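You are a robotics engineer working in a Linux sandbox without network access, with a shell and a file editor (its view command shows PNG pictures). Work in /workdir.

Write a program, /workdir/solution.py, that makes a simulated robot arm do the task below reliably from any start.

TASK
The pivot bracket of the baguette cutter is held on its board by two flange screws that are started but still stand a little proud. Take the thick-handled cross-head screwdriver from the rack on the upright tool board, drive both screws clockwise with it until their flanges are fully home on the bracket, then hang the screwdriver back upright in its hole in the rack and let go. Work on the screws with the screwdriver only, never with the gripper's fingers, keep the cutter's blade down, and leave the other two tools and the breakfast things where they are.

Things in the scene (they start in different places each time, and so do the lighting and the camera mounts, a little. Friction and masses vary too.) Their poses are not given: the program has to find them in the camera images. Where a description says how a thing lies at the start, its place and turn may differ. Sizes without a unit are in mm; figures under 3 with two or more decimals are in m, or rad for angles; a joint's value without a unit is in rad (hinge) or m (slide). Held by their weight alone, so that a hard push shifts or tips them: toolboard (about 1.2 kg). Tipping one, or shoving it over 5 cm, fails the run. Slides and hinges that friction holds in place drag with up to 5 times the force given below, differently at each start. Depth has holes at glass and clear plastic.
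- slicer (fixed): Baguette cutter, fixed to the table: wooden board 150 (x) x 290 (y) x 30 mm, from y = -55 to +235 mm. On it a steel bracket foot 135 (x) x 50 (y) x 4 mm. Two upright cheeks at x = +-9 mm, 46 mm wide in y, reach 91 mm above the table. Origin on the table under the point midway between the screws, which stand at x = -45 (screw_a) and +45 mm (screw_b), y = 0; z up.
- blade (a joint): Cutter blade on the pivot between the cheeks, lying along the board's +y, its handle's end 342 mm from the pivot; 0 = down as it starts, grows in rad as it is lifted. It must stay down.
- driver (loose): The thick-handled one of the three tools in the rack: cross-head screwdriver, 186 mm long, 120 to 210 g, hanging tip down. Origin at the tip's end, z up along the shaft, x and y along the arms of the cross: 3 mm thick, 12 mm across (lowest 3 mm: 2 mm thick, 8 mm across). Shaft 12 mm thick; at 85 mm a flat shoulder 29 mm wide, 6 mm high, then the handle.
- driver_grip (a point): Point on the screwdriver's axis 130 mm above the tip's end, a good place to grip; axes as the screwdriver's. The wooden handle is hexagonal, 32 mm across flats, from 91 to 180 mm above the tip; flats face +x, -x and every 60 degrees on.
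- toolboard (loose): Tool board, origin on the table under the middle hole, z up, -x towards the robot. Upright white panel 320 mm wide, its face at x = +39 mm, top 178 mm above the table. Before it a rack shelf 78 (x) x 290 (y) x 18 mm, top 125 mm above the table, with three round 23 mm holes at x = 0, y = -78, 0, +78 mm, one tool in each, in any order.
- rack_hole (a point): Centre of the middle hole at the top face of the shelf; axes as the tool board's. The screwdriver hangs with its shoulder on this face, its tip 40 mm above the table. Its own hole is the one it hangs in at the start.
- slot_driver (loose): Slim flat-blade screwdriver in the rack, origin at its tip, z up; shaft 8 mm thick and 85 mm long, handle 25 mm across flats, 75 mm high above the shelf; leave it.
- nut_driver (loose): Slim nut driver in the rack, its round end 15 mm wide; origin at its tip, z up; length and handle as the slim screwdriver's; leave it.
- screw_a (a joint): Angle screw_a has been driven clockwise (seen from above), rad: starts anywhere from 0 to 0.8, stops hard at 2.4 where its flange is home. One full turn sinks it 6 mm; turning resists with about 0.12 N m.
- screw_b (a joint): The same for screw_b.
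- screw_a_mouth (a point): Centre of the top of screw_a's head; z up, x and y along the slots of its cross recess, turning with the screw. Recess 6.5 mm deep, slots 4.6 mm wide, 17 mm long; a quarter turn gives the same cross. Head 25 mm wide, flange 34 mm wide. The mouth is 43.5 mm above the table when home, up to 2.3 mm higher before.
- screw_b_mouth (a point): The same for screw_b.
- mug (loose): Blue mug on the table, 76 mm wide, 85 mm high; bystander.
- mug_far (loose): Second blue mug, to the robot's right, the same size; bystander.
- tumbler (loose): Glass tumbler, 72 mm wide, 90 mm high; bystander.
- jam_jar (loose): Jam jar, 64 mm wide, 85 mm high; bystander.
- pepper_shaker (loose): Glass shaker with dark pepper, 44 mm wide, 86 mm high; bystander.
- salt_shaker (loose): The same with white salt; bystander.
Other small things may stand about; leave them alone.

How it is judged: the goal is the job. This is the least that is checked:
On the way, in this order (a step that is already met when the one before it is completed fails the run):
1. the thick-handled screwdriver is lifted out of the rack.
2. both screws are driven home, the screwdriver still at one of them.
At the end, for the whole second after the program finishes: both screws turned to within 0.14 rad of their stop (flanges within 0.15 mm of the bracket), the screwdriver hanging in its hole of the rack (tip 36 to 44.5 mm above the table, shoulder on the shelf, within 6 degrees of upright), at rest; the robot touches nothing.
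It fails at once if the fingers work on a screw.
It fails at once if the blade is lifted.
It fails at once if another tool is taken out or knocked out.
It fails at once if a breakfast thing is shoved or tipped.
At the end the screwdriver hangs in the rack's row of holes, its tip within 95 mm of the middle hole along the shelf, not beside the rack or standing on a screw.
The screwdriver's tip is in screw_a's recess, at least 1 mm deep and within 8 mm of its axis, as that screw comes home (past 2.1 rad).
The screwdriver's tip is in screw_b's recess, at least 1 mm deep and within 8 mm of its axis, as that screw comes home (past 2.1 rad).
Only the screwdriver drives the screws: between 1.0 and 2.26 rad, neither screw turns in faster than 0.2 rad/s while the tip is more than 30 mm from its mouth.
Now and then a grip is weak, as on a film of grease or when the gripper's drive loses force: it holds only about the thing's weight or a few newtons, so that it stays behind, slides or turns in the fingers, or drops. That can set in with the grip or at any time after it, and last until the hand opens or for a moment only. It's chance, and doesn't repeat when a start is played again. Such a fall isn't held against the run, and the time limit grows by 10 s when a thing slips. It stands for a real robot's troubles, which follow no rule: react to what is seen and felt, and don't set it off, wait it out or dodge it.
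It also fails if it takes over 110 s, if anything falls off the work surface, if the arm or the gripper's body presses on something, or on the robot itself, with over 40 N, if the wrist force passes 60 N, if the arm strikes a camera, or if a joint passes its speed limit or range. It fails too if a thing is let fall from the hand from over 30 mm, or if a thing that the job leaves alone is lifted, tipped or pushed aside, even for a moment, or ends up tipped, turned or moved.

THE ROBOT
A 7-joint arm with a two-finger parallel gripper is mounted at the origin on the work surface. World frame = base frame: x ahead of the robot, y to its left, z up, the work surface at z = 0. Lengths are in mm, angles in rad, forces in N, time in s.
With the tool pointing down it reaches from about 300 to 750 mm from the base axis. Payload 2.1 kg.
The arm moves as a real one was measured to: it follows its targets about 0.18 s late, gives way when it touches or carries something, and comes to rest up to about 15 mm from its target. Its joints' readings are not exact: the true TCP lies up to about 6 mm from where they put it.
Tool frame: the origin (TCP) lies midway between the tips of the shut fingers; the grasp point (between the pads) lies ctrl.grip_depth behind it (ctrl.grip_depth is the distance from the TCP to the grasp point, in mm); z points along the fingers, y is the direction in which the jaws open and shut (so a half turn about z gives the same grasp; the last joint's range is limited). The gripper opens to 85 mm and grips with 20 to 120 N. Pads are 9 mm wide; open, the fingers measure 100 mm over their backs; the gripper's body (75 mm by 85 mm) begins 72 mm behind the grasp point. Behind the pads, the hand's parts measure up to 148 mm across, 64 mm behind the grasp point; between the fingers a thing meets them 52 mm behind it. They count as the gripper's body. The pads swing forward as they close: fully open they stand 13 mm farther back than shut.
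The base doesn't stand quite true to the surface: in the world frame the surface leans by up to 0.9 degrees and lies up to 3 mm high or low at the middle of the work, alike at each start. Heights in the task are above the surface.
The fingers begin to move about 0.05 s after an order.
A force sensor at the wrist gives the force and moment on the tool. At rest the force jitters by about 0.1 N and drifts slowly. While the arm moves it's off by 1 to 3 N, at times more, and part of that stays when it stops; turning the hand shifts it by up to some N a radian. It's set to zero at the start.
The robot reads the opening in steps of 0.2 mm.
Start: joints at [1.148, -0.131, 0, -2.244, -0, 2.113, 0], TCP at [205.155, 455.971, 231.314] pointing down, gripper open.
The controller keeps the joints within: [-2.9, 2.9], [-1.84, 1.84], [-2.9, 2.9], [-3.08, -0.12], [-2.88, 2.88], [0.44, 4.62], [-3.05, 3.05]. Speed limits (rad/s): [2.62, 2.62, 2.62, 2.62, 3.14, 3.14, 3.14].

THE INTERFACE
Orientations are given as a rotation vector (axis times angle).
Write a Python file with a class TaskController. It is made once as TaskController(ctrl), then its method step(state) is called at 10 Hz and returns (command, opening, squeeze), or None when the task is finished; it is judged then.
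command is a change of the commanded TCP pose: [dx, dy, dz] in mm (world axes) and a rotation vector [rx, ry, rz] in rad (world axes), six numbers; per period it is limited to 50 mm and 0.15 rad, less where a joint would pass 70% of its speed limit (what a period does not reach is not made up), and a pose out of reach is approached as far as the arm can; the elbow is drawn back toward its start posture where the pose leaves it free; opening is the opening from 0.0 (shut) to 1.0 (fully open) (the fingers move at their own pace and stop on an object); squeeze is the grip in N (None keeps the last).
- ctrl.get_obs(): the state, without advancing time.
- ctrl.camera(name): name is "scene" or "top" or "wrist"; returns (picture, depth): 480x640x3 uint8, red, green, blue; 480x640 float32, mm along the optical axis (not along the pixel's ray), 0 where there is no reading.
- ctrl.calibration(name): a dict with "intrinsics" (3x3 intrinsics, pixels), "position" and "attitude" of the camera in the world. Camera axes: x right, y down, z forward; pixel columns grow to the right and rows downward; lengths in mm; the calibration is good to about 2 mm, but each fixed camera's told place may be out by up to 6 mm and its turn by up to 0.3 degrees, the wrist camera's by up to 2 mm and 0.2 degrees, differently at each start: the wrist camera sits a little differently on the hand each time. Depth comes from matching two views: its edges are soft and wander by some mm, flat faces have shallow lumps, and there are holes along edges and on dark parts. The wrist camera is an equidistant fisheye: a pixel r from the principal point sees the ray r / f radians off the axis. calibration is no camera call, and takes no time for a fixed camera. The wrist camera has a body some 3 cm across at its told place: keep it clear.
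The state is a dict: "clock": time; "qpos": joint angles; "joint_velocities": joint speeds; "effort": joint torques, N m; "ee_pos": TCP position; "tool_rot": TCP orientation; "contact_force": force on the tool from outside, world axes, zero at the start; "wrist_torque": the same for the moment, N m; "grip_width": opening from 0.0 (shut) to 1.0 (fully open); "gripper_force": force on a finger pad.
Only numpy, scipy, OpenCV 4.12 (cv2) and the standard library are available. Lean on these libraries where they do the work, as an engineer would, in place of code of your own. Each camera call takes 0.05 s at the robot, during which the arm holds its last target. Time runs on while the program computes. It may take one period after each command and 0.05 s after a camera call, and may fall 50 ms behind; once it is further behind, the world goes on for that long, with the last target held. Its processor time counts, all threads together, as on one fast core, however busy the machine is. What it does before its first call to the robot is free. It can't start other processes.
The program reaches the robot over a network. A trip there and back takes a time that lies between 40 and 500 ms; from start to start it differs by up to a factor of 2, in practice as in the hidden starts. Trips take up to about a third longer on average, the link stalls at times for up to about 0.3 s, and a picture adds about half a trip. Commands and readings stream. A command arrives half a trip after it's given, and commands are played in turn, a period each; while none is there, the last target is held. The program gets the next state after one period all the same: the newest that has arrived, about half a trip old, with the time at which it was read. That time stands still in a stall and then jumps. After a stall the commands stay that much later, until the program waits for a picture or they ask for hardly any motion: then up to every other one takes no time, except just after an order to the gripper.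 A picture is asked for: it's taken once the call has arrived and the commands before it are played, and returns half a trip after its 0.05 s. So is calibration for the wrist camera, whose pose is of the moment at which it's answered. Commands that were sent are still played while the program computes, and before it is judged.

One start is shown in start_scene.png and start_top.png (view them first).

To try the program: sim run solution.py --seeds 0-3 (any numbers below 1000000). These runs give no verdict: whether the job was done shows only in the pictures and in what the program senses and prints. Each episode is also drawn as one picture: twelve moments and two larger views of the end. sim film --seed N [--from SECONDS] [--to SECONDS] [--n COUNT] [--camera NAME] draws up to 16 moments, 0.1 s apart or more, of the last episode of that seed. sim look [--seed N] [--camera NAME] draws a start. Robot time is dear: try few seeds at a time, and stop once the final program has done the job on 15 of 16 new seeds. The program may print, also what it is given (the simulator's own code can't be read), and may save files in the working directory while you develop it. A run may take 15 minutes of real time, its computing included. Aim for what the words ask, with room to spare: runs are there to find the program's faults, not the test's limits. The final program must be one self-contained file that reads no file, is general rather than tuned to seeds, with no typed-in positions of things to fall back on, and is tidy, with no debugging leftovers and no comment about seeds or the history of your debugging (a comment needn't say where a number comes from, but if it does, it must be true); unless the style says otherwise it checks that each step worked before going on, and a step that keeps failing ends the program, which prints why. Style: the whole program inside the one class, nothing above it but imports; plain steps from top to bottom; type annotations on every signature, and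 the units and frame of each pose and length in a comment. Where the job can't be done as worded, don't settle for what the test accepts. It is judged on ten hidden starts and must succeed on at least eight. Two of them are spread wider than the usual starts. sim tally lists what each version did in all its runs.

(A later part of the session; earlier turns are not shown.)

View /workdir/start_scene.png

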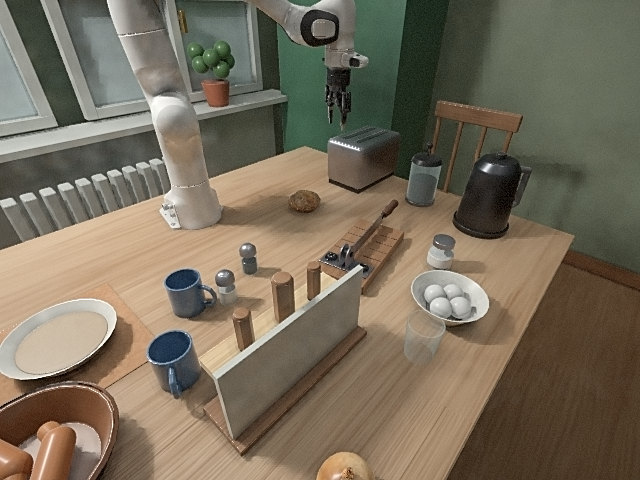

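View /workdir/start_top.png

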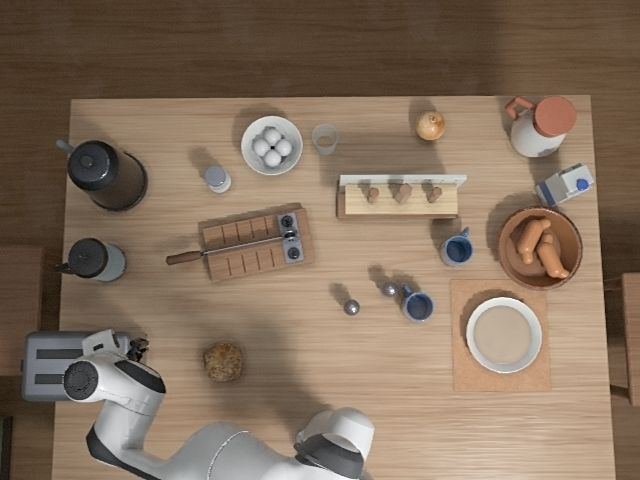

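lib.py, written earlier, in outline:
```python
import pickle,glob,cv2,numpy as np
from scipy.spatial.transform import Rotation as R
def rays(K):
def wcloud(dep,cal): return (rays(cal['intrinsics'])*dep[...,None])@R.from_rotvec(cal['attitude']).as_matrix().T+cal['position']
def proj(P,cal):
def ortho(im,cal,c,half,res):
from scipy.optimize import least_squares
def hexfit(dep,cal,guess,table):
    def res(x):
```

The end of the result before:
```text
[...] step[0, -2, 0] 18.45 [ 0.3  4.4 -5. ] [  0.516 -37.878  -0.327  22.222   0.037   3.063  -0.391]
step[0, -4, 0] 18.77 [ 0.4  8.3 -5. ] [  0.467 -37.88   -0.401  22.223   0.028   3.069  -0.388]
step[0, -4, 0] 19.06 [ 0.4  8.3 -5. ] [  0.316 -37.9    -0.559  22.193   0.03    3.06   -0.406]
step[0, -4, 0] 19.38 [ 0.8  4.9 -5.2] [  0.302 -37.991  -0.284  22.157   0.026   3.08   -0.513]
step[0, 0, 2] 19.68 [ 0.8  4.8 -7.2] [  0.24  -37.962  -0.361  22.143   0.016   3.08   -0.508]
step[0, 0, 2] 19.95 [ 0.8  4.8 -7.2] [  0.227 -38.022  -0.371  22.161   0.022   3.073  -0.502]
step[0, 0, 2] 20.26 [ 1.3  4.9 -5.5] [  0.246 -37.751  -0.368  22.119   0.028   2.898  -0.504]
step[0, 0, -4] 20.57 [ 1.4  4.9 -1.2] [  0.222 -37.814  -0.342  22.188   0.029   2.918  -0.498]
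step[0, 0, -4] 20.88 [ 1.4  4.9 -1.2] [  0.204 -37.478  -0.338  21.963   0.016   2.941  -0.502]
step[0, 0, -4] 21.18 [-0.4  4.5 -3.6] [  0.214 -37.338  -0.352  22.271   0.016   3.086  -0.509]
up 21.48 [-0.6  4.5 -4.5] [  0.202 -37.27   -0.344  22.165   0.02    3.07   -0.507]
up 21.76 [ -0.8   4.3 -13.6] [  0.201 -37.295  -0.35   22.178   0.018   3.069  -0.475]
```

```bash
cd /workdir; (cat lib.py; sed -n '1,/def run/p' probe1.py | sed 's/p1_/p2_/') > probe2.py; cat >> probe2.py <<'E'
        s.pic('top'); pl,drv,a,o,yaw=survey(s.pics[0][2][1],s.pics[0][3])
        s.tag='up';yield from s.move([260,420,300],0.9,wait=0)
        s.tag='rack';yield from s.move([drv[0],drv[1],275],a,v=350);s.pic()
        c,ph=hexfit(s.pics[-1][2][1],s.pics[-1][3],drv,pl@[drv[0],drv[1],1])
        gy=(ph+np.pi/6-a+np.pi/6)%(np.pi/3)-np.pi/6+a
        s.op=.65
        s.tag='over';yield from s.move([c[0],c[1],c[2]+15],gy,wait=3); yield from s.servo([c[0],c[1],c[2]+15],gy,15);s.pic()
        c,ph=hexfit(s.pics[-1][2][1],s.pics[-1][3],drv,pl@[drv[0],drv[1],1])
        g=c-[0,0,48+18.7-1.5]
        s.tag='down';yield from s.move(s.p-[0,0,s.st['ee_pos'][2]-g[2]],gy,v=100,wait=3);yield from s.servo(g,gy,15);s.pic()
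        s.op=0;s.sq=100
        s.tag='grip';yield from s.move(s.p,gy,wait=12);print(s.st['grip_width']*85,s.st['gripper_force']);s.pic()
        s.tag='lift';yield from s.move(s.p+[0,0,115],gy,v=100);s.pic()
        s.pic('scene')
        sc=o-45*np.array([np.cos(yaw),np.sin(yaw)])
        s.tag='carry';yield from s.move([sc[0],sc[1],s.p[2]],1.5,wait=0)
        s.tag='hover';yield from s.move([sc[0],sc[1],200],1.5,wait=3);yield from s.servo([sc[0],sc[1],200],1.5,10);s.pic()
        s.tag='hover2';yield from s.servo([sc[0],sc[1],180],1.5,20);s.pic()
        b=sc+45*np.array([-np.sin(yaw),np.cos(yaw)])
        s.tag='board';yield from s.move([b[0],b[1],175],1.5,wait=6);s.pic()
        f0=s.st['contact_force'][2];s.tag='press'
        for i in range(80):
            if s.st['contact_force'][2]-f0>12: break
            yield s.to(s.p-[0,0,.6],s.R)
        yield from s.move(s.p,1.5);s.pic()
        s.tag='latx';yield from s.move(s.p+[10,0,0],1.5,v=10)
        s.tag='laty';yield from s.move(s.p+[0,10,0],1.5,v=10)
        s.tag='off';yield from s.move(s.p+[0,0,50],1.5);s.pic()
    def servo(s,p,yaw,n):
        for i in range(n):
            e=np.clip(p-s.st['ee_pos'],-15,15)
            yield s.to(s.p+e*.15,s.R)
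        for i in range(3): yield np.zeros(6)
        print('  servo',(p-s.st['ee_pos']).round(2))
E
sim run probe2.py --seeds 2-3
```

```text
seed 2: ran (43.83 s, 0.46 s of it while the program computed)
  peaks (forces smoothed over 0.04 s; joint_speed as a share of its limit): {'wrist_N': 12.72, 'joint_speed': 0.25}
  printed:
    rack 583.1498413085938 -120.41732788085938 310.95770263671875 100.14228820800781 -2.504066467285153 82 [ 567.42738291 -191.88311835  228.91491777]
    cutter 2454.0 [534.52557909 180.87587381] 8.0 0.3912196159362793 [ 2.68173733e-03 -7.22548419e-03  4.91800699e+00]
    up 1.32 [-35.53  25.74 -55.13] [-0.02  0.21  9.65] [ 1.12 -0.15 -0.02 -2.22  0.    2.08  0.04] [-1.  -0.9 -1.2] [ 0.03  0.02 -0.  ]
    rack 5.12 [-2.56  2.28 -4.56] [-0.53 -0.56 -0.47] [ 0.07  0.12 -0.41 -1.85  0.05  1.97 -0.3 ] [-1.7 -1.3 -0.1] [ 0.06 -0.01 -0.02]
    hex [ 560.3 -199.7  229.6] [ 561.9 -200.5] 230.1 -13.2 1019 0.29
    over 6.58 [-2.04  3.61  1.22] [ 0.34  0.57 -2.68] [-0.08  0.15 -0.28 -1.87  0.05  2.   -0.62] [-0.9 -1.4 -1.1] [-0.   -0.02 -0.02]
      servo [ 0.91 -0.12  0.63]
    hex [ 559.7 -200.3  229.7] [ 561.7 -200.6] 230.2 -13.5 1461 0.31
    down 10.37 [-1.27  5.88  2.54] [ 0.73  0.44 -1.15] [-0.26  0.23 -0.09 -1.94  0.04  2.16 -0.65] [-1.3 -1.4 -0.3] [ 0.01 -0.01 -0.02]
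      servo [-0.62  0.18  2.78]
    grip 13.98 [ 1.84  4.95 -2.97] [ 0.9   0.47 -0.66] [-0.31  0.24 -0.04 -1.96  0.03  2.19 -0.65] [-1.3 -1.1  1.3] [ 0.06  0.04 -0.02]
    29.763934426229508 98.73236863408238
    lift 17.11 [  2.16   5.32 -10.46] [ 0.77 -0.51 -0.33] [-0.32  0.13 -0.03 -1.83  0.02  1.96 -0.65] [-1.3 -1.2 -1.8] [-0.01  0.01 -0.03]
    carry 20.26 [  5.51 -32.64  -5.89] [-0.84  1.08 -7.39] [ 0.05 -0.1   0.23 -2.09  0.02  1.97 -1.1 ] [ 0.4  0.7 -1.3] [ 0.02 -0.04 -0.  ]
    hover 21.07 [-3.52  1.24 14.8 ] [-0.06  0.63 -1.02] [ 0.13 -0.06  0.21 -2.2   0.02  2.13 -1.15] [ 0.7  0.8 -2. ] [-0.04 -0.02  0.01]
      servo [-1.81 -0.81  3.57]
      servo [1.39 0.31 2.52]
    board 26.65 [-11.23   1.34  -4.72] [0.42 1.13 0.88] [ 0.35  0.02  0.08 -2.24  0.02  2.24 -1.1 ] [ 0.  -0.3 -1.5] [-0.06 -0.03 -0.  ]
    press 35.77 [-3.22  1.95 18.91] [0.55 0.74 0.57] [ 0.41  0.06  0.02 -2.24  0.02  2.3  -1.1 ] [-2.7 -0.8 12. ] [-0.41  1.29  0.02]
    latx 38.55 [-10.47   1.7   18.92] [0.71 0.33 0.42] [ 0.41  0.07  0.01 -2.24  0.02  2.31 -1.1 ] [-2.6  0.5 12.1] [0.1  1.27 0.02]
    laty 40.86 [-7.26 -3.9  18.94] [0.8  0.16 0.71] [ 0.41  0.08  0.01 -2.23  0.02  2.31 -1.1 ] [-1.4 -2.3 11.7] [-0.92  0.77  0.03]
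    off 41.93 [-1.14  2.59 -9.31] [0.83 0.16 0.95] [ 0.42  0.07  0.01 -2.18  0.02  2.25 -1.09] [-0.2  0.6 -1.5] [-0.06 -0.02  0.02]
seed 3: ran (44.5 s, 0.5 s of it while the program computed)
  peaks (forces smoothed over 0.04 s; joint_speed as a share of its limit): {'wrist_N': 12.99, 'joint_speed': 0.23}
  printed:
    rack 527.5228271484375 -246.77261352539062 311.8616638183594 96.99922180175781 -5.885543823242204 96 [ 515.77076994 -235.68714331  226.07047155]
    cutter 2487.0 [502.60629788  95.78090881] 24.000000000000004 0.3850741386413574 [-1.21688144e-03 -1.03734069e-02  5.11714760e+00]
    up 1.28 [-44.36  30.64 -63.76] [-1.000e-02  1.200e-01  1.166e+01] [ 1.14 -0.14 -0.01 -2.24  0.    2.1   0.02] [-0.5  0.2 -1.9] [0.03 0.07 0.01]
    rack 5.18 [-3.78  2.44 -3.99] [-0.74 -0.32 -0.55] [ 0.02  0.02 -0.44 -1.97 -0.    2.   -0.31] [ 0.3 -1.6 -0.7] [ 0.03  0.   -0.01]
    hex [ 513.2 -237.9  231.4] [ 514.8 -239.1] 231.9 -11.1 1082 0.35
    over 6.97 [-3.98  1.28  2.76] [-0.53  0.9  -3.21] [-0.14  0.05 -0.29 -1.98 -0.    2.02 -0.71] [ 0.4 -1.1 -0.6] [ 0.   -0.02 -0.01]
      servo [ 2.09 -1.46  1.89]
    hex [ 513.4 -238.7  231.5] [ 514.8 -239.1] 232.0 -10.1 1454 0.28
    down 10.88 [-3.25  1.67  2.  ] [-0.47  0.99 -0.81] [-0.34  0.15 -0.09 -2.05 -0.    2.2  -0.75] [ 0.3 -1.2 -0.7] [ 0.01 -0.03 -0.01]
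      servo [-1.52  0.2   3.31]
    grip 14.6 [ 1.6   0.81 -4.26] [ 0.01  0.9  -0.82] [-0.39  0.16 -0.04 -2.07 -0.    2.21 -0.75] [-0.  -1.1 -0.2] [-0.06 -0.01 -0.  ]
    29.763934426229508 98.92006731144647
    lift 17.89 [  1.13   2.42 -10.69] [-0.12 -0.14 -0.79] [-0.41  0.03 -0.02 -1.94 -0.    1.98 -0.75] [ 0.4 -1.2 -2. ] [-0.    0.01 -0.01]
    carry 20.92 [  8.24 -33.9   -5.85] [-0.67  1.08 -8.81] [-0.09 -0.24  0.17 -2.23  0.04  1.97 -1.28] [-0.1  0.6 -1.1] [ 0.01 -0.01  0.01]
    hover 21.79 [-4.18  0.41 12.23] [-0.34  0.72 -0.87] [-0.   -0.21  0.17 -2.37  0.04  2.15 -1.34] [-0.3  0.2 -2.6] [-0.04 -0.01  0.02]
      servo [ 0.79 -1.35  2.63]
      servo [-0.15  0.04  3.35]
    board 27.7 [-1.27  3.55 -7.61] [0.09 1.62 1.1 ] [ 0.18 -0.15  0.08 -2.44  0.03  2.26 -1.27] [-0.3 -0.6 -2.1] [-0.07 -0.04 -0.  ]
    press 36.18 [-4.44  1.77 17.04] [0.78 0.87 0.71] [ 0.24 -0.14  0.02 -2.48  0.03  2.33 -1.27] [-3.8 -0.6 11.7] [-0.34  1.55  0.06]
    latx 39.12 [-11.61   1.82  17.06] [0.91 0.41 0.62] [ 0.24 -0.14  0.01 -2.48  0.03  2.34 -1.27] [-4.1 -0.  12.1] [0.02 1.63 0.05]
    laty 41.4 [-8.42 -3.98 17.12] [0.73 0.12 0.64] [ 0.25 -0.13  0.01 -2.47  0.02  2.34 -1.26] [-3.3 -2.2 11.9] [-0.97  1.15  0.04]
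    off 42.51 [-0.89  2.16 -9.31] [0.76 0.14 0.89] [ 0.26 -0.14  0.01 -2.42  0.02  2.28 -1.25] [-0.2  0.2 -2.3] [-0.07 -0.    0.  ]
seed 2 drawn, picture: /workdir/pics/film_10_2.png
seed 3 drawn, picture: /workdir/pics/film_10_3.png
2 run
```

```bash
cd /workdir; cat > v4.py <<'E'
from lib import *
np.set_printoptions(precision=2,suppress=True,linewidth=200)
rows=[]
for k,f in enumerate(sorted(glob.glob('data/p2*.pkl'))):
    log,pics=pickle.load(open(f,'rb'))
    print([p[0] for p in pics])
    W=[p for p in pics if p[1]=='wrist']
    if k==0: cv2.imwrite('pics/w0.png',np.vstack([np.hstack([p[2][0][...,::-1] for p in W[i:i+3]]) for i in (1,4,7)]))
    z=lambda a:cv2.resize(a[190:310,250:370],None,fx=3.2,fy=3.2,interpolation=cv2.INTER_CUBIC)
    rows.append(np.hstack([z(p[2][0][...,::-1]) for p in W[4:9]]))
    rows.append(np.hstack([z(cv2.applyColorMap(np.clip((p[2][1]-150)*1.3,0,255).astype(np.uint8),cv2.COLORMAP_TURBO)) for p in W[4:9]]))
cv2.imwrite('pics/a.png',np.vstack(rows))
for l in log[::2]:
  if l['tag'] in('press','latx','laty','hover2','grip'): print(l['tag'],round(l['clock'],2),l['p'],l['ee_pos'],l['contact_force'],l['wrist_torque'],round(l['grip_width']*85,1))
E
python3 v4.py
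```

View /workdir/pics/w0.png

View /workdir/pics/a.png

```text
['', 'rack', 'over', 'down', 'grip', 'lift', 'lift', 'hover', 'hover2', 'board', 'press', 'off']
['', 'rack', 'over', 'down', 'grip', 'lift', 'lift', 'hover', 'hover2', 'board', 'press', 'off']
grip 12.16 [ 560.55 -205.55  165.53] [ 562.32 -200.79  162.25] [-0.83 -1.23  0.14] [ 0.   -0.03 -0.02] 55.3
grip 12.9 [ 560.55 -205.55  165.53] [ 562.31 -200.76  162.21] [-0.77 -1.21  0.21] [ 0.01 -0.02 -0.02] 55.3
grip 13.09 [ 560.55 -205.55  165.53] [ 562.35 -200.72  162.22] [-0.93 -0.86  0.24] [ 0.12 -0.02 -0.02] 33.1
grip 13.29 [ 560.55 -205.55  165.53] [ 562.42 -200.57  162.58] [-1.31 -0.99  1.34] [ 0.04  0.04 -0.03] 29.8
grip 13.49 [ 560.55 -205.55  165.53] [ 562.41 -200.58  162.56] [-1.35 -1.18  1.44] [ 0.04  0.03 -0.03] 29.8
grip 13.69 [ 560.55 -205.55  165.53] [ 562.4  -200.59  162.55] [-1.44 -1.19  1.56] [ 0.05  0.05 -0.02] 29.8
grip 13.89 [ 560.55 -205.55  165.53] [ 562.4  -200.58  162.55] [-1.39 -1.26  1.4 ] [ 0.05  0.05 -0.02] 29.8
hover2 22.38 [496.32 172.12 206.49] [491.77 175.42 196.43] [ 0.4  -0.11 -1.43] [-0.06 -0.03 -0.01] 29.8
hover2 23.09 [495.33 171.79 201.99] [493.26 175.71 197.93] [ 0.06 -0.12 -1.67] [-0.06 -0.02 -0.  ] 29.8
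hover2 23.31 [494.34 171.46 197.49] [493.27 175.69 197.93] [-0.05 -0.1  -1.52] [-0.06 -0.02 -0.01] 29.8
hover2 23.51 [493.35 171.14 192.99] [493.27 175.71 197.94] [-0.18 -0.04 -1.49] [-0.06 -0.03 -0.  ] 29.8
hover2 23.68 [492.57 170.88 188.49] [492.2  175.33 196.83] [ 0.29  0.52 -1.15] [-0.06 -0.03  0.  ] 29.8
hover2 23.91 [492.75 170.96 184.38] [488.65 174.12 192.75] [ 0.05  0.39 -0.87] [-0.06 -0.03  0.  ] 29.8
hover2 24.09 [493.44 171.2  181.45] [487.45 173.74 188.84] [ 0.2   0.56 -1.12] [-0.05 -0.04  0.  ] 29.8
hover2 24.31 [494.3  171.48 179.92] [487.06 173.72 184.04] [ 0.08 -0.05 -1.7 ] [-0.06 -0.03  0.01] 29.8
hover2 24.51 [495.08 171.69 179.5 ] [487.52 173.97 180.64] [ 0.24  0.06 -1.52] [-0.05 -0.04  0.  ] 29.8
hover2 24.68 [495.68 171.83 179.77] [488.09 174.2  178.73] [ 0.26  0.16 -1.43] [-0.06 -0.04  0.01] 29.8
hover2 24.91 [495.92 171.87 180.09] [488.46 174.32 177.57] [ 0.13  0.25 -1.14] [-0.05 -0.03  0.  ] 29.8
hover2 25.06 [495.92 171.87 180.09] [488.54 174.33 177.46] [ 0.2  -0.07 -1.15] [-0.06 -0.04 -0.01] 29.8
press 26.65 [483.7  219.18 174.4 ] [472.47 220.52 170.28] [ 0.03 -0.28 -1.49] [-0.06 -0.03 -0.  ] 29.8
press 27.46 [483.7  219.18 173.2 ] [473.3  218.78 170.28] [-0.09 -0.01 -1.42] [-0.06 -0.04  0.  ] 29.8
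press 27.66 [483.7  219.18 172.  ] [473.41 218.65 170.3 ] [ 0.02  0.08 -1.3 ] [-0.06 -0.03 -0.  ] 29.8
press 27.87 [483.7  219.18 170.8 ] [473.89 218.17 170.08] [ 0.06  0.25 -1.32] [-0.07 -0.05  0.  ] 29.8
press 28.07 [483.7  219.18 169.6 ] [474.28 218.05 169.02] [ 0.25  0.27 -1.39] [-0.07 -0.04  0.01] 29.8
press 28.25 [483.7  219.18 168.4 ] [474.49 218.25 167.87] [ 0.36  0.03 -1.49] [-0.06 -0.04  0.  ] 29.8
press 28.47 [483.7  219.18 167.2 ] [474.75 218.43 166.68] [ 0.31  0.1  -1.59] [-0.06 -0.04  0.  ] 29.8
press 28.66 [483.7  219.18 166.  ] [475.01 218.52 165.69] [ 0.65 -0.09 -1.34] [-0.06 -0.04 -0.  ] 29.8
press 28.86 [483.7  219.18 164.8 ] [475.28 218.65 164.63] [ 0.66  0.26 -1.04] [-0.07 -0.04  0.01] 29.8
press 29.02 [483.7  219.18 163.6 ] [475.5  218.75 163.73] [ 0.25  0.3  -1.42] [-0.05 -0.04 -0.  ] 29.8
press 29.27 [483.7  219.18 162.4 ] [475.82 218.87 162.42] [ 0.14 -0.08 -1.2 ] [-0.05 -0.04  0.  ] 29.8
press 29.46 [483.7  219.18 161.2 ] [476.06 219.   161.39] [ 0.03  0.23 -1.16] [-0.06 -0.04  0.01] 29.8
press 29.64 [483.7  219.18 160.  ] [476.31 219.11 160.4 ] [ 0.02  0.15 -1.17] [-0.05 -0.04  0.  ] 29.8
press 29.85 [483.7  219.18 158.8 ] [476.56 219.22 159.26] [-0.09  0.35 -1.31] [-0.06 -0.05  0.01] 29.8
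press 30.04 [483.7  219.18 157.6 ] [476.81 219.32 158.22] [-0.23  0.07 -1.36] [-0.06 -0.05  0.01] 29.8
press 30.25 [483.7  219.18 156.4 ] [477.09 219.44 157.1 ] [-0.08  0.54 -1.24] [-0.06 -0.04 -0.  ] 29.8
press 30.44 [483.7  219.18 155.2 ] [477.31 219.54 156.04] [ 0.04  0.18 -1.28] [-0.06 -0.05  0.01] 29.8
press 30.63 [483.7  219.18 154.  ] [477.57 219.64 155.  ] [-0.41  0.25 -1.46] [-0.06 -0.05  0.  ] 29.8
press 30.63 [483.7  219.18 152.8 ] [477.57 219.64 155.  ] [-0.41  0.25 -1.46] [-0.06 -0.05  0.  ] 29.8
press 31.07 [483.7  219.18 151.6 ] [478.01 219.83 152.8 ] [ 0.19  0.25 -1.64] [-0.05 -0.05  0.  ] 29.8
press 31.24 [483.7  219.18 150.4 ] [478.16 219.87 152.36] [ 0.2   0.02 -1.14] [-0.05 -0.04  0.  ] 29.8
press 31.47 [483.7  219.18 149.2 ] [478.44 220.02 151.3 ] [ 0.48  0.47 -1.44] [-0.05 -0.04  0.  ] 29.8
press 31.66 [483.7  219.18 148.  ] [478.67 220.1  150.12] [ 0.33  0.42 -0.98] [-0.06 -0.04  0.01] 29.8
press 31.83 [483.7  219.18 146.8 ] [478.85 220.19 149.1 ] [ 0.4   0.4  -1.53] [-0.05 -0.04  0.02] 29.8
press 32.04 [483.7  219.18 145.6 ] [479.04 220.29 148.79] [-0.17  0.59 -0.36] [-0.08  0.04  0.01] 29.8
press 32.26 [483.7  219.18 144.4 ] [479.14 220.36 148.74] [-0.28  0.67  0.2 ] [-0.1   0.12  0.01] 29.8
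press 32.46 [483.7  219.18 143.2 ] [479.25 220.41 148.71] [-0.49  0.47  1.12] [-0.12  0.2   0.02] 29.8
press 32.65 [483.7  219.18 142.  ] [479.33 220.45 148.67] [-0.94  0.17  1.91] [-0.13  0.26  0.01] 29.8
press 32.84 [483.7  219.18 140.8 ] [479.42 220.51 148.64] [-0.87  0.58  2.67] [-0.14  0.34  0.01] 29.8
press 33.05 [483.7  219.18 139.6 ] [479.5  220.56 148.61] [-1.19  0.13  3.81] [-0.17  0.44  0.02] 29.8
press 33.25 [483.7  219.18 138.4 ] [479.59 220.6  148.57] [-1.25 -0.29  4.21] [-0.19  0.49  0.02] 29.8
press 33.45 [483.7  219.18 137.2 ] [479.73 220.67 148.55] [-1.23 -0.13  5.04] [-0.21  0.58  0.02] 29.8
press 33.63 [483.7  219.18 136.  ] [479.73 220.71 148.53] [-1.68 -0.02  5.99] [-0.23  0.61  0.02] 29.8
press 33.85 [483.7  219.18 134.8 ] [479.95 220.8  148.49] [-1.73 -0.09  6.79] [-0.26  0.72  0.02] 29.8
press 34.04 [483.7  219.18 133.6 ] [479.95 220.82 148.47] [-1.65 -0.24  7.63] [-0.27  0.82  0.02] 29.8
press 34.27 [483.7  219.18 132.4 ] [480.18 220.91 148.44] [-1.89 -0.38  8.36] [-0.28  0.9   0.02] 29.8
press 34.46 [483.7  219.18 131.2 ] [480.19 220.94 148.41] [-2.04 -0.59  9.2 ] [-0.31  0.98  0.04] 29.8
press 34.66 [483.7  219.18 130.  ] [480.19 220.96 148.37] [-2.3  -0.49  9.86] [-0.35  1.08  0.03] 29.8
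press 34.85 [483.7  219.18 129.4 ] [480.46 221.07 148.35] [-2.43 -0.71 10.55] [-0.35  1.11  0.03] 29.8
press 35.06 [483.7  219.18 129.4 ] [480.46 221.09 148.32] [-2.8  -0.85 11.3 ] [-0.37  1.21  0.03] 29.8
press 35.26 [483.7  219.18 129.4 ] [480.46 221.12 148.28] [-2.61 -0.98 12.14] [-0.4   1.3   0.03] 29.8
press 35.42 [483.7  219.18 129.4 ] [480.47 221.14 148.29] [-2.86 -0.85 12.15] [-0.4   1.31  0.04] 29.8
press 35.65 [483.7  219.18 129.4 ] [480.48 221.12 148.3 ] [-2.74 -0.86 12.41] [-0.41  1.31  0.03] 29.8
latx 36.36 [484.19 219.18 129.4 ] [480.46 221.12 148.29] [-2.9  -1.08 12.14] [-0.4   1.3   0.03] 29.8
latx 36.57 [485.45 219.18 129.4 ] [480.46 221.12 148.29] [-2.73 -1.09 12.43] [-0.39  1.31  0.03] 29.8
latx 36.75 [487.22 219.18 129.4 ] [480.81 221.21 148.31] [-2.52 -0.81 12.01] [-0.33  1.23  0.02] 29.8
latx 36.96 [489.2  219.18 129.4 ] [481.07 221.18 148.36] [-2.39 -0.42 10.79] [-0.24  1.12  0.03] 29.8
latx 37.16 [491.11 219.18 129.4 ] [481.51 221.16 148.35] [-2.65 -0.13 11.09] [-0.13  1.23  0.03] 29.8
latx 37.36 [492.66 219.18 129.4 ] [482.09 221.11 148.34] [-2.43  0.83 11.66] [-0.04  1.22  0.03] 29.8
latx 37.56 [493.57 219.18 129.4 ] [482.52 221.04 148.34] [-2.54  0.79 11.54] [-0.01  1.14  0.03] 29.8
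latx 37.59 [493.7  219.18 129.4 ] [482.59 221.03 148.33] [-2.35  0.4  11.61] [0.02 1.13 0.04] 29.8
latx 37.96 [493.7  219.18 129.4 ] [482.96 220.93 148.33] [-2.72  0.65 12.26] [0.09 1.3  0.03] 29.8
latx 38.16 [493.7  219.18 129.4 ] [483.09 220.93 148.34] [-2.31  0.68 11.96] [0.07 1.21 0.03] 29.8
latx 38.36 [493.7  219.18 129.4 ] [483.23 220.88 148.32] [-2.46  0.75 12.07] [0.11 1.28 0.04] 29.8
laty 38.55 [493.7 219.3 129.4] [483.23 220.87 148.32] [-2.58  0.54 12.11] [0.1  1.27 0.02] 29.8
laty 38.75 [493.7  220.22 129.4 ] [483.22 220.87 148.32] [-2.58  0.57 11.96] [0.1  1.28 0.03] 29.8
laty 38.96 [493.7  221.77 129.4 ] [483.23 220.87 148.32] [-2.57  0.62 12.07] [0.1  1.28 0.03] 29.8
laty 39.15 [493.7  223.68 129.4 ] [483.23 220.91 148.34] [-2.43  0.72 12.08] [0.06 1.23 0.03] 29.8
laty 39.35 [493.7  225.66 129.4 ] [483.24 221.19 148.33] [-2.59 -0.33 12.31] [-0.22  1.29  0.03] 29.8
laty 39.55 [493.7  227.42 129.4 ] [483.63 221.58 148.34] [-2.02 -1.   11.76] [-0.44  1.07  0.02] 29.8
laty 39.77 [493.7  228.69 129.4 ] [484.44 222.36 148.35] [-1.97 -1.59 11.66] [-0.68  0.97  0.03] 29.8
laty 39.96 [493.7  229.18 129.4 ] [485.2  223.28 148.35] [-1.92 -1.58 12.04] [-0.77  0.77  0.03] 29.8
laty 40.16 [493.7  229.18 129.4 ] [485.88 224.32 148.34] [-1.4  -2.36 11.61] [-0.84  0.74  0.02] 29.8
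laty 40.36 [493.7  229.18 129.4 ] [486.34 225.07 148.36] [-1.66 -2.17 11.92] [-0.93  0.83  0.03] 29.8
laty 40.54 [493.7  229.18 129.4 ] [486.45 225.27 148.34] [-1.35 -2.02 11.61] [-0.91  0.78  0.03] 29.8
laty 40.75 [493.7  229.18 129.4 ] [486.44 225.28 148.34] [-1.63 -2.23 11.68] [-0.93  0.77  0.02] 29.8
```

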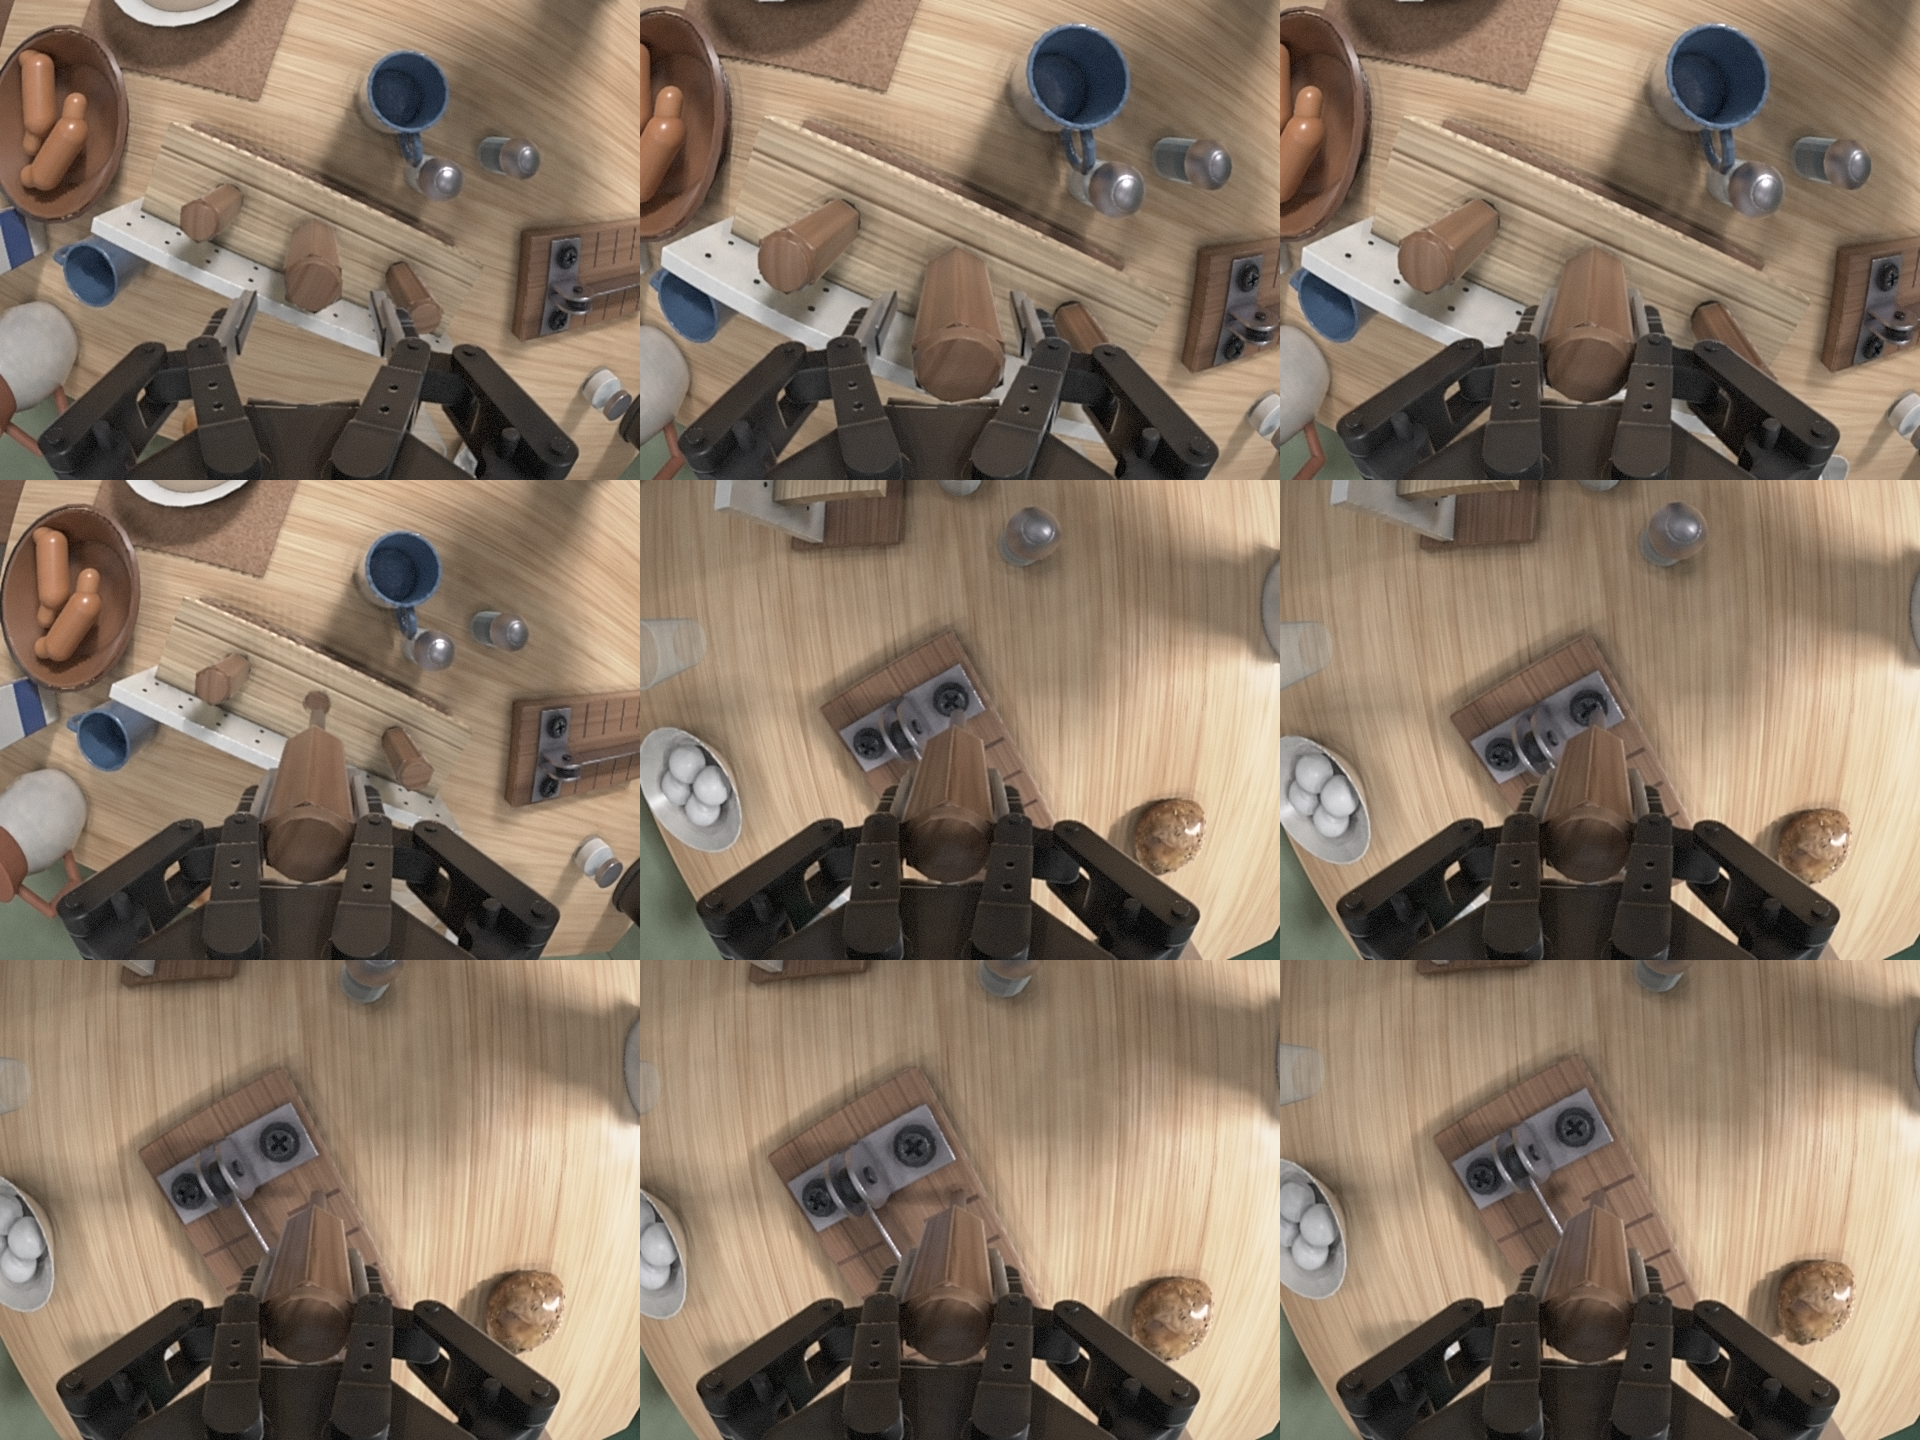

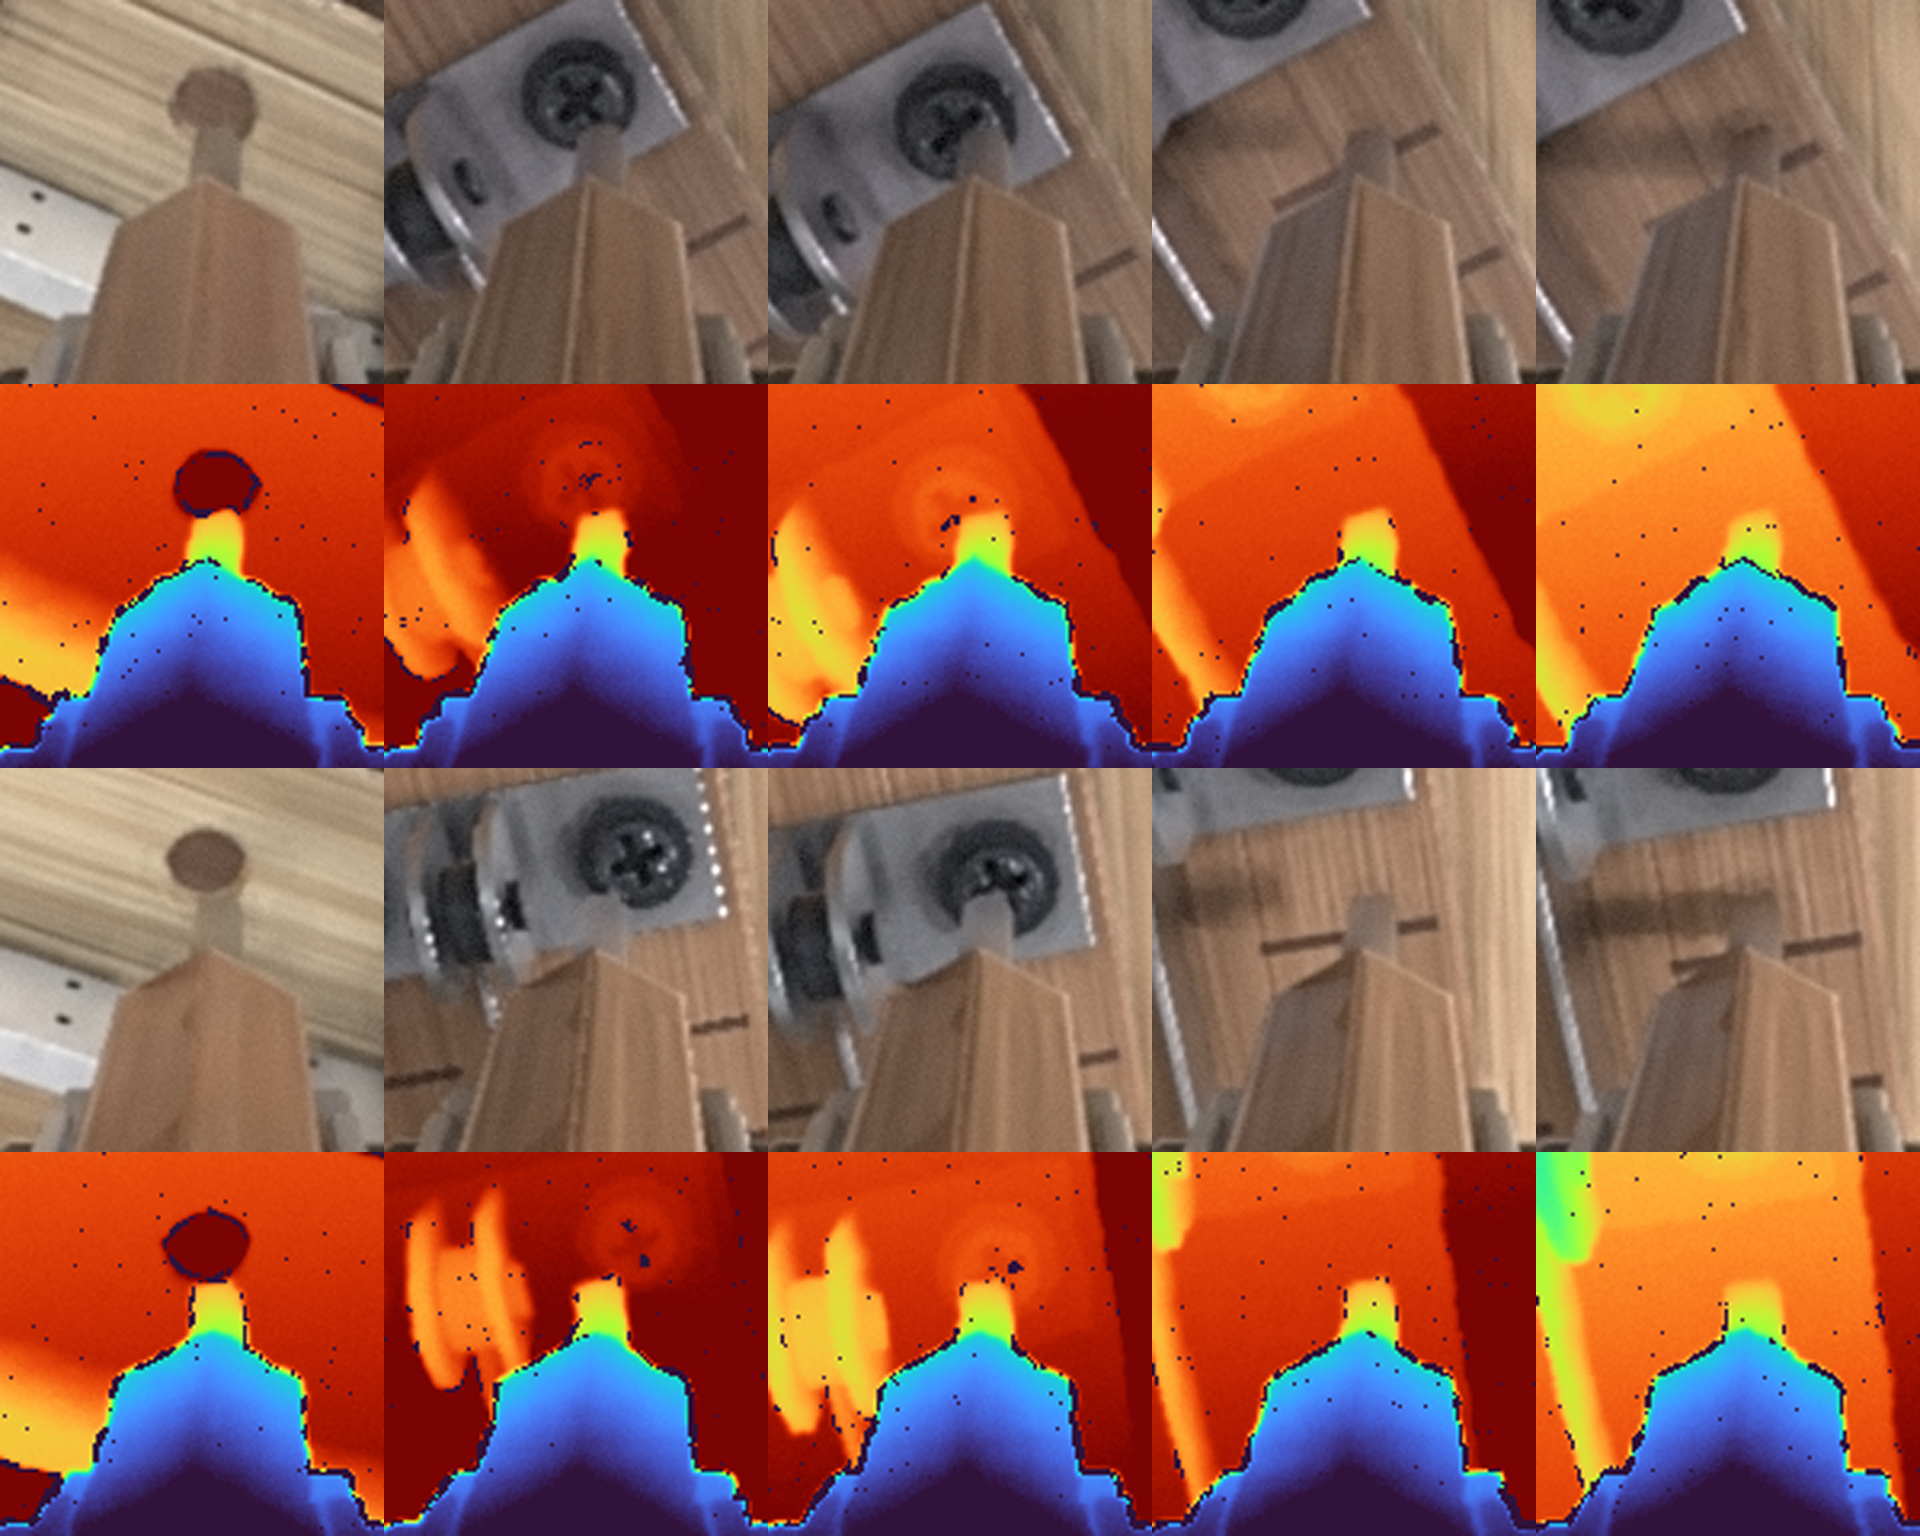

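```bash
cd /workdir; cat > v5.py <<'E'
from lib import *
import time
np.set_printoptions(precision=2,suppress=True,linewidth=200)
def fit(P,w=1):
    m=(np.abs(P[:,0])<30)&(np.abs(P[:,1])<12)
    C=P[m&(np.hypot(P[:,0],P[:,1])<10)&(P[:,2]<-35)&(P[:,2]>-80)]
    top=np.median(C[:,2]); tipz=top+186
    h=tipz-P[:,2]
    H=P[m&(h>98)&(h<172)&(P[:,0]<-5)][::4]; S=P[(h>12)&(h<55)&(np.abs(P[:,0])<14)&(np.abs(P[:,1])<10)]
    def res(x):
        a=np.pi/6+x[4]+np.arange(6)*np.pi/3
        d=H[:,:2]-x[:2]-np.outer(tipz-H[:,2],x[2:4]); e=S[:,:2]-x[:2]-np.outer(tipz-S[:,2],x[2:4])
        return np.r_[(d@np.array([np.cos(a),np.sin(a)])).max(1)-16,w*(np.hypot(*e.T)-6)]
    r=least_squares(res,np.zeros(5),loss='cauchy',f_scale=.5,x_scale=[1,1,.01,.01,.05])
    return r.x,tipz,len(H),len(S),np.median(np.abs(r.fun))
rows=[]
for k,f in enumerate(sorted(glob.glob('data/p2*.pkl'))):
    log,pics=pickle.load(open(f,'rb'))
    W=[p for p in pics if p[1]=='wrist'];row=[]
    Rc=R.from_matrix([[0,.96,.28],[-1,0,0],[0,-.28,.96]])
    for tag,n,(im,dep),cal,st in W[3:]:
        Rt=R.from_rotvec(st['tool_rot'])
        c=dict(cal,position=np.array([-79.92,-5.98,-171.3]),attitude=Rc.as_rotvec())
        P=wcloud(dep,c)[dep>0]
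        x,tz,a,b,e=fit(P); x2=fit(P,0)[0]
        print(tag,x[:2],np.degrees(x[2:]),'mid',x[:2]+130*x[2:4],round(tz,1),a,b,round(e,2),'| handle only',x2[:2],Rt.inv().apply(cal['position']-st['ee_pos']))
        if tag in('lift','hover','hover2','press'):
            Z=cv2.resize(im[200:300,275:355,::-1],None,fx=6,fy=6,interpolation=cv2.INTER_CUBIC)
            def draw(h,r,n,a0=0):
                a=np.arange(n)*2*np.pi/n+a0
                Q=np.c_[x[0]+h*x[2]+r*np.cos(a),x[1]+h*x[3]+r*np.sin(a),0*a+tz-h]
                for u in proj(Q,c): cv2.circle(Z,tuple(((u-[275,200]+.5)*6-.5).round().astype(int).tolist()),1,(0,255,0),-1)
            for h in (8,30,55): draw(h,6,12)
            for h in (91,100,110,120): draw(h,18.475,6,x[4])
            row.append(Z)
    rows.append(np.hstack(row))
cv2.imwrite('pics/a.png',np.vstack(rows))
E
python3 v5.py
```

View /workdir/pics/a.png

```text
grip [0.88 0.36] [-0.84  0.08 -0.44] mid [-1.02  0.53] 117.9 833 0 0.21 | handle only [0.88 0.36] [ -79.99   -5.91 -171.28]
lift [0.12 0.27] [-0.5   0.09 -0.78] mid [-1.02  0.48] 117.9 831 217 0.22 | handle only [0.98 0.49] [ -79.92   -5.97 -171.29]
hover [0.29 0.01] [-0.53  0.17 -0.93] mid [-0.92  0.4 ] 117.9 840 203 0.23 | handle only [0.97 0.54] [ -80.02   -5.07 -172.54]
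hover2 [0.01 0.29] [-0.44  0.06 -0.93] mid [-0.99  0.42] 117.9 835 219 0.21 | handle only [0.91 0.26] [ -79.94   -5.92 -171.29]
board [0.34 0.25] [-0.59  0.11 -0.38] mid [-0.99  0.49] 117.9 833 217 0.2 | handle only [1.13 0.93] [ -81.5    -5.85 -171.88]
press [-0.26 -0.07] [-0.32  0.22 -0.09] mid [-0.99  0.43] 117.8 833 243 0.23 | handle only [ 0.78 -0.06] [ -79.95   -5.97 -171.3 ]
off [0.34 0.31] [-0.56  0.11 -0.26] mid [-0.93  0.55] 117.9 833 212 0.21 | handle only [0.9  1.16] [ -79.93   -6.   -171.28]
grip [0.13 0.09] [-0.05 -0.03  0.93] mid [0.01 0.01] 117.7 870 0 0.21 | handle only [0.13 0.09] [ -79.93   -5.92 -171.3 ]
lift [ 0.   -0.33] [0.01 0.13 0.87] mid [ 0.02 -0.03] 117.8 878 213 0.21 | handle only [ 0.07 -0.45] [ -79.93   -5.96 -171.3 ]
hover [-0.04  0.07] [ 0.02 -0.03  0.54] mid [ 0.02 -0.  ] 117.7 875 215 0.22 | handle only [0.36 0.54] [ -79.73   -5.03 -172.66]
hover2 [-0.12  0.09] [ 0.05 -0.02  0.76] mid [-0.02  0.05] 117.7 869 222 0.2 | handle only [-0.04  0.47] [ -79.95   -5.96 -171.29]
board [-0.02 -0.53] [-0.    0.23  1.02] mid [-0.03 -0.01] 117.7 875 217 0.23 | handle only [-0.16  0.34] [ -81.59   -5.36 -171.33]
press [-0.76 -0.09] [0.28 0.06 1.02] mid [-0.12  0.05] 117.7 875 259 0.22 | handle only [0.07 0.07] [ -79.92   -5.98 -171.28]
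off [-0.18  0.07] [0.07 0.   0.9 ] mid [-0.01  0.07] 117.8 879 214 0.23 | handle only [-0.13 -0.17] [ -79.93   -6.   -171.28]
```

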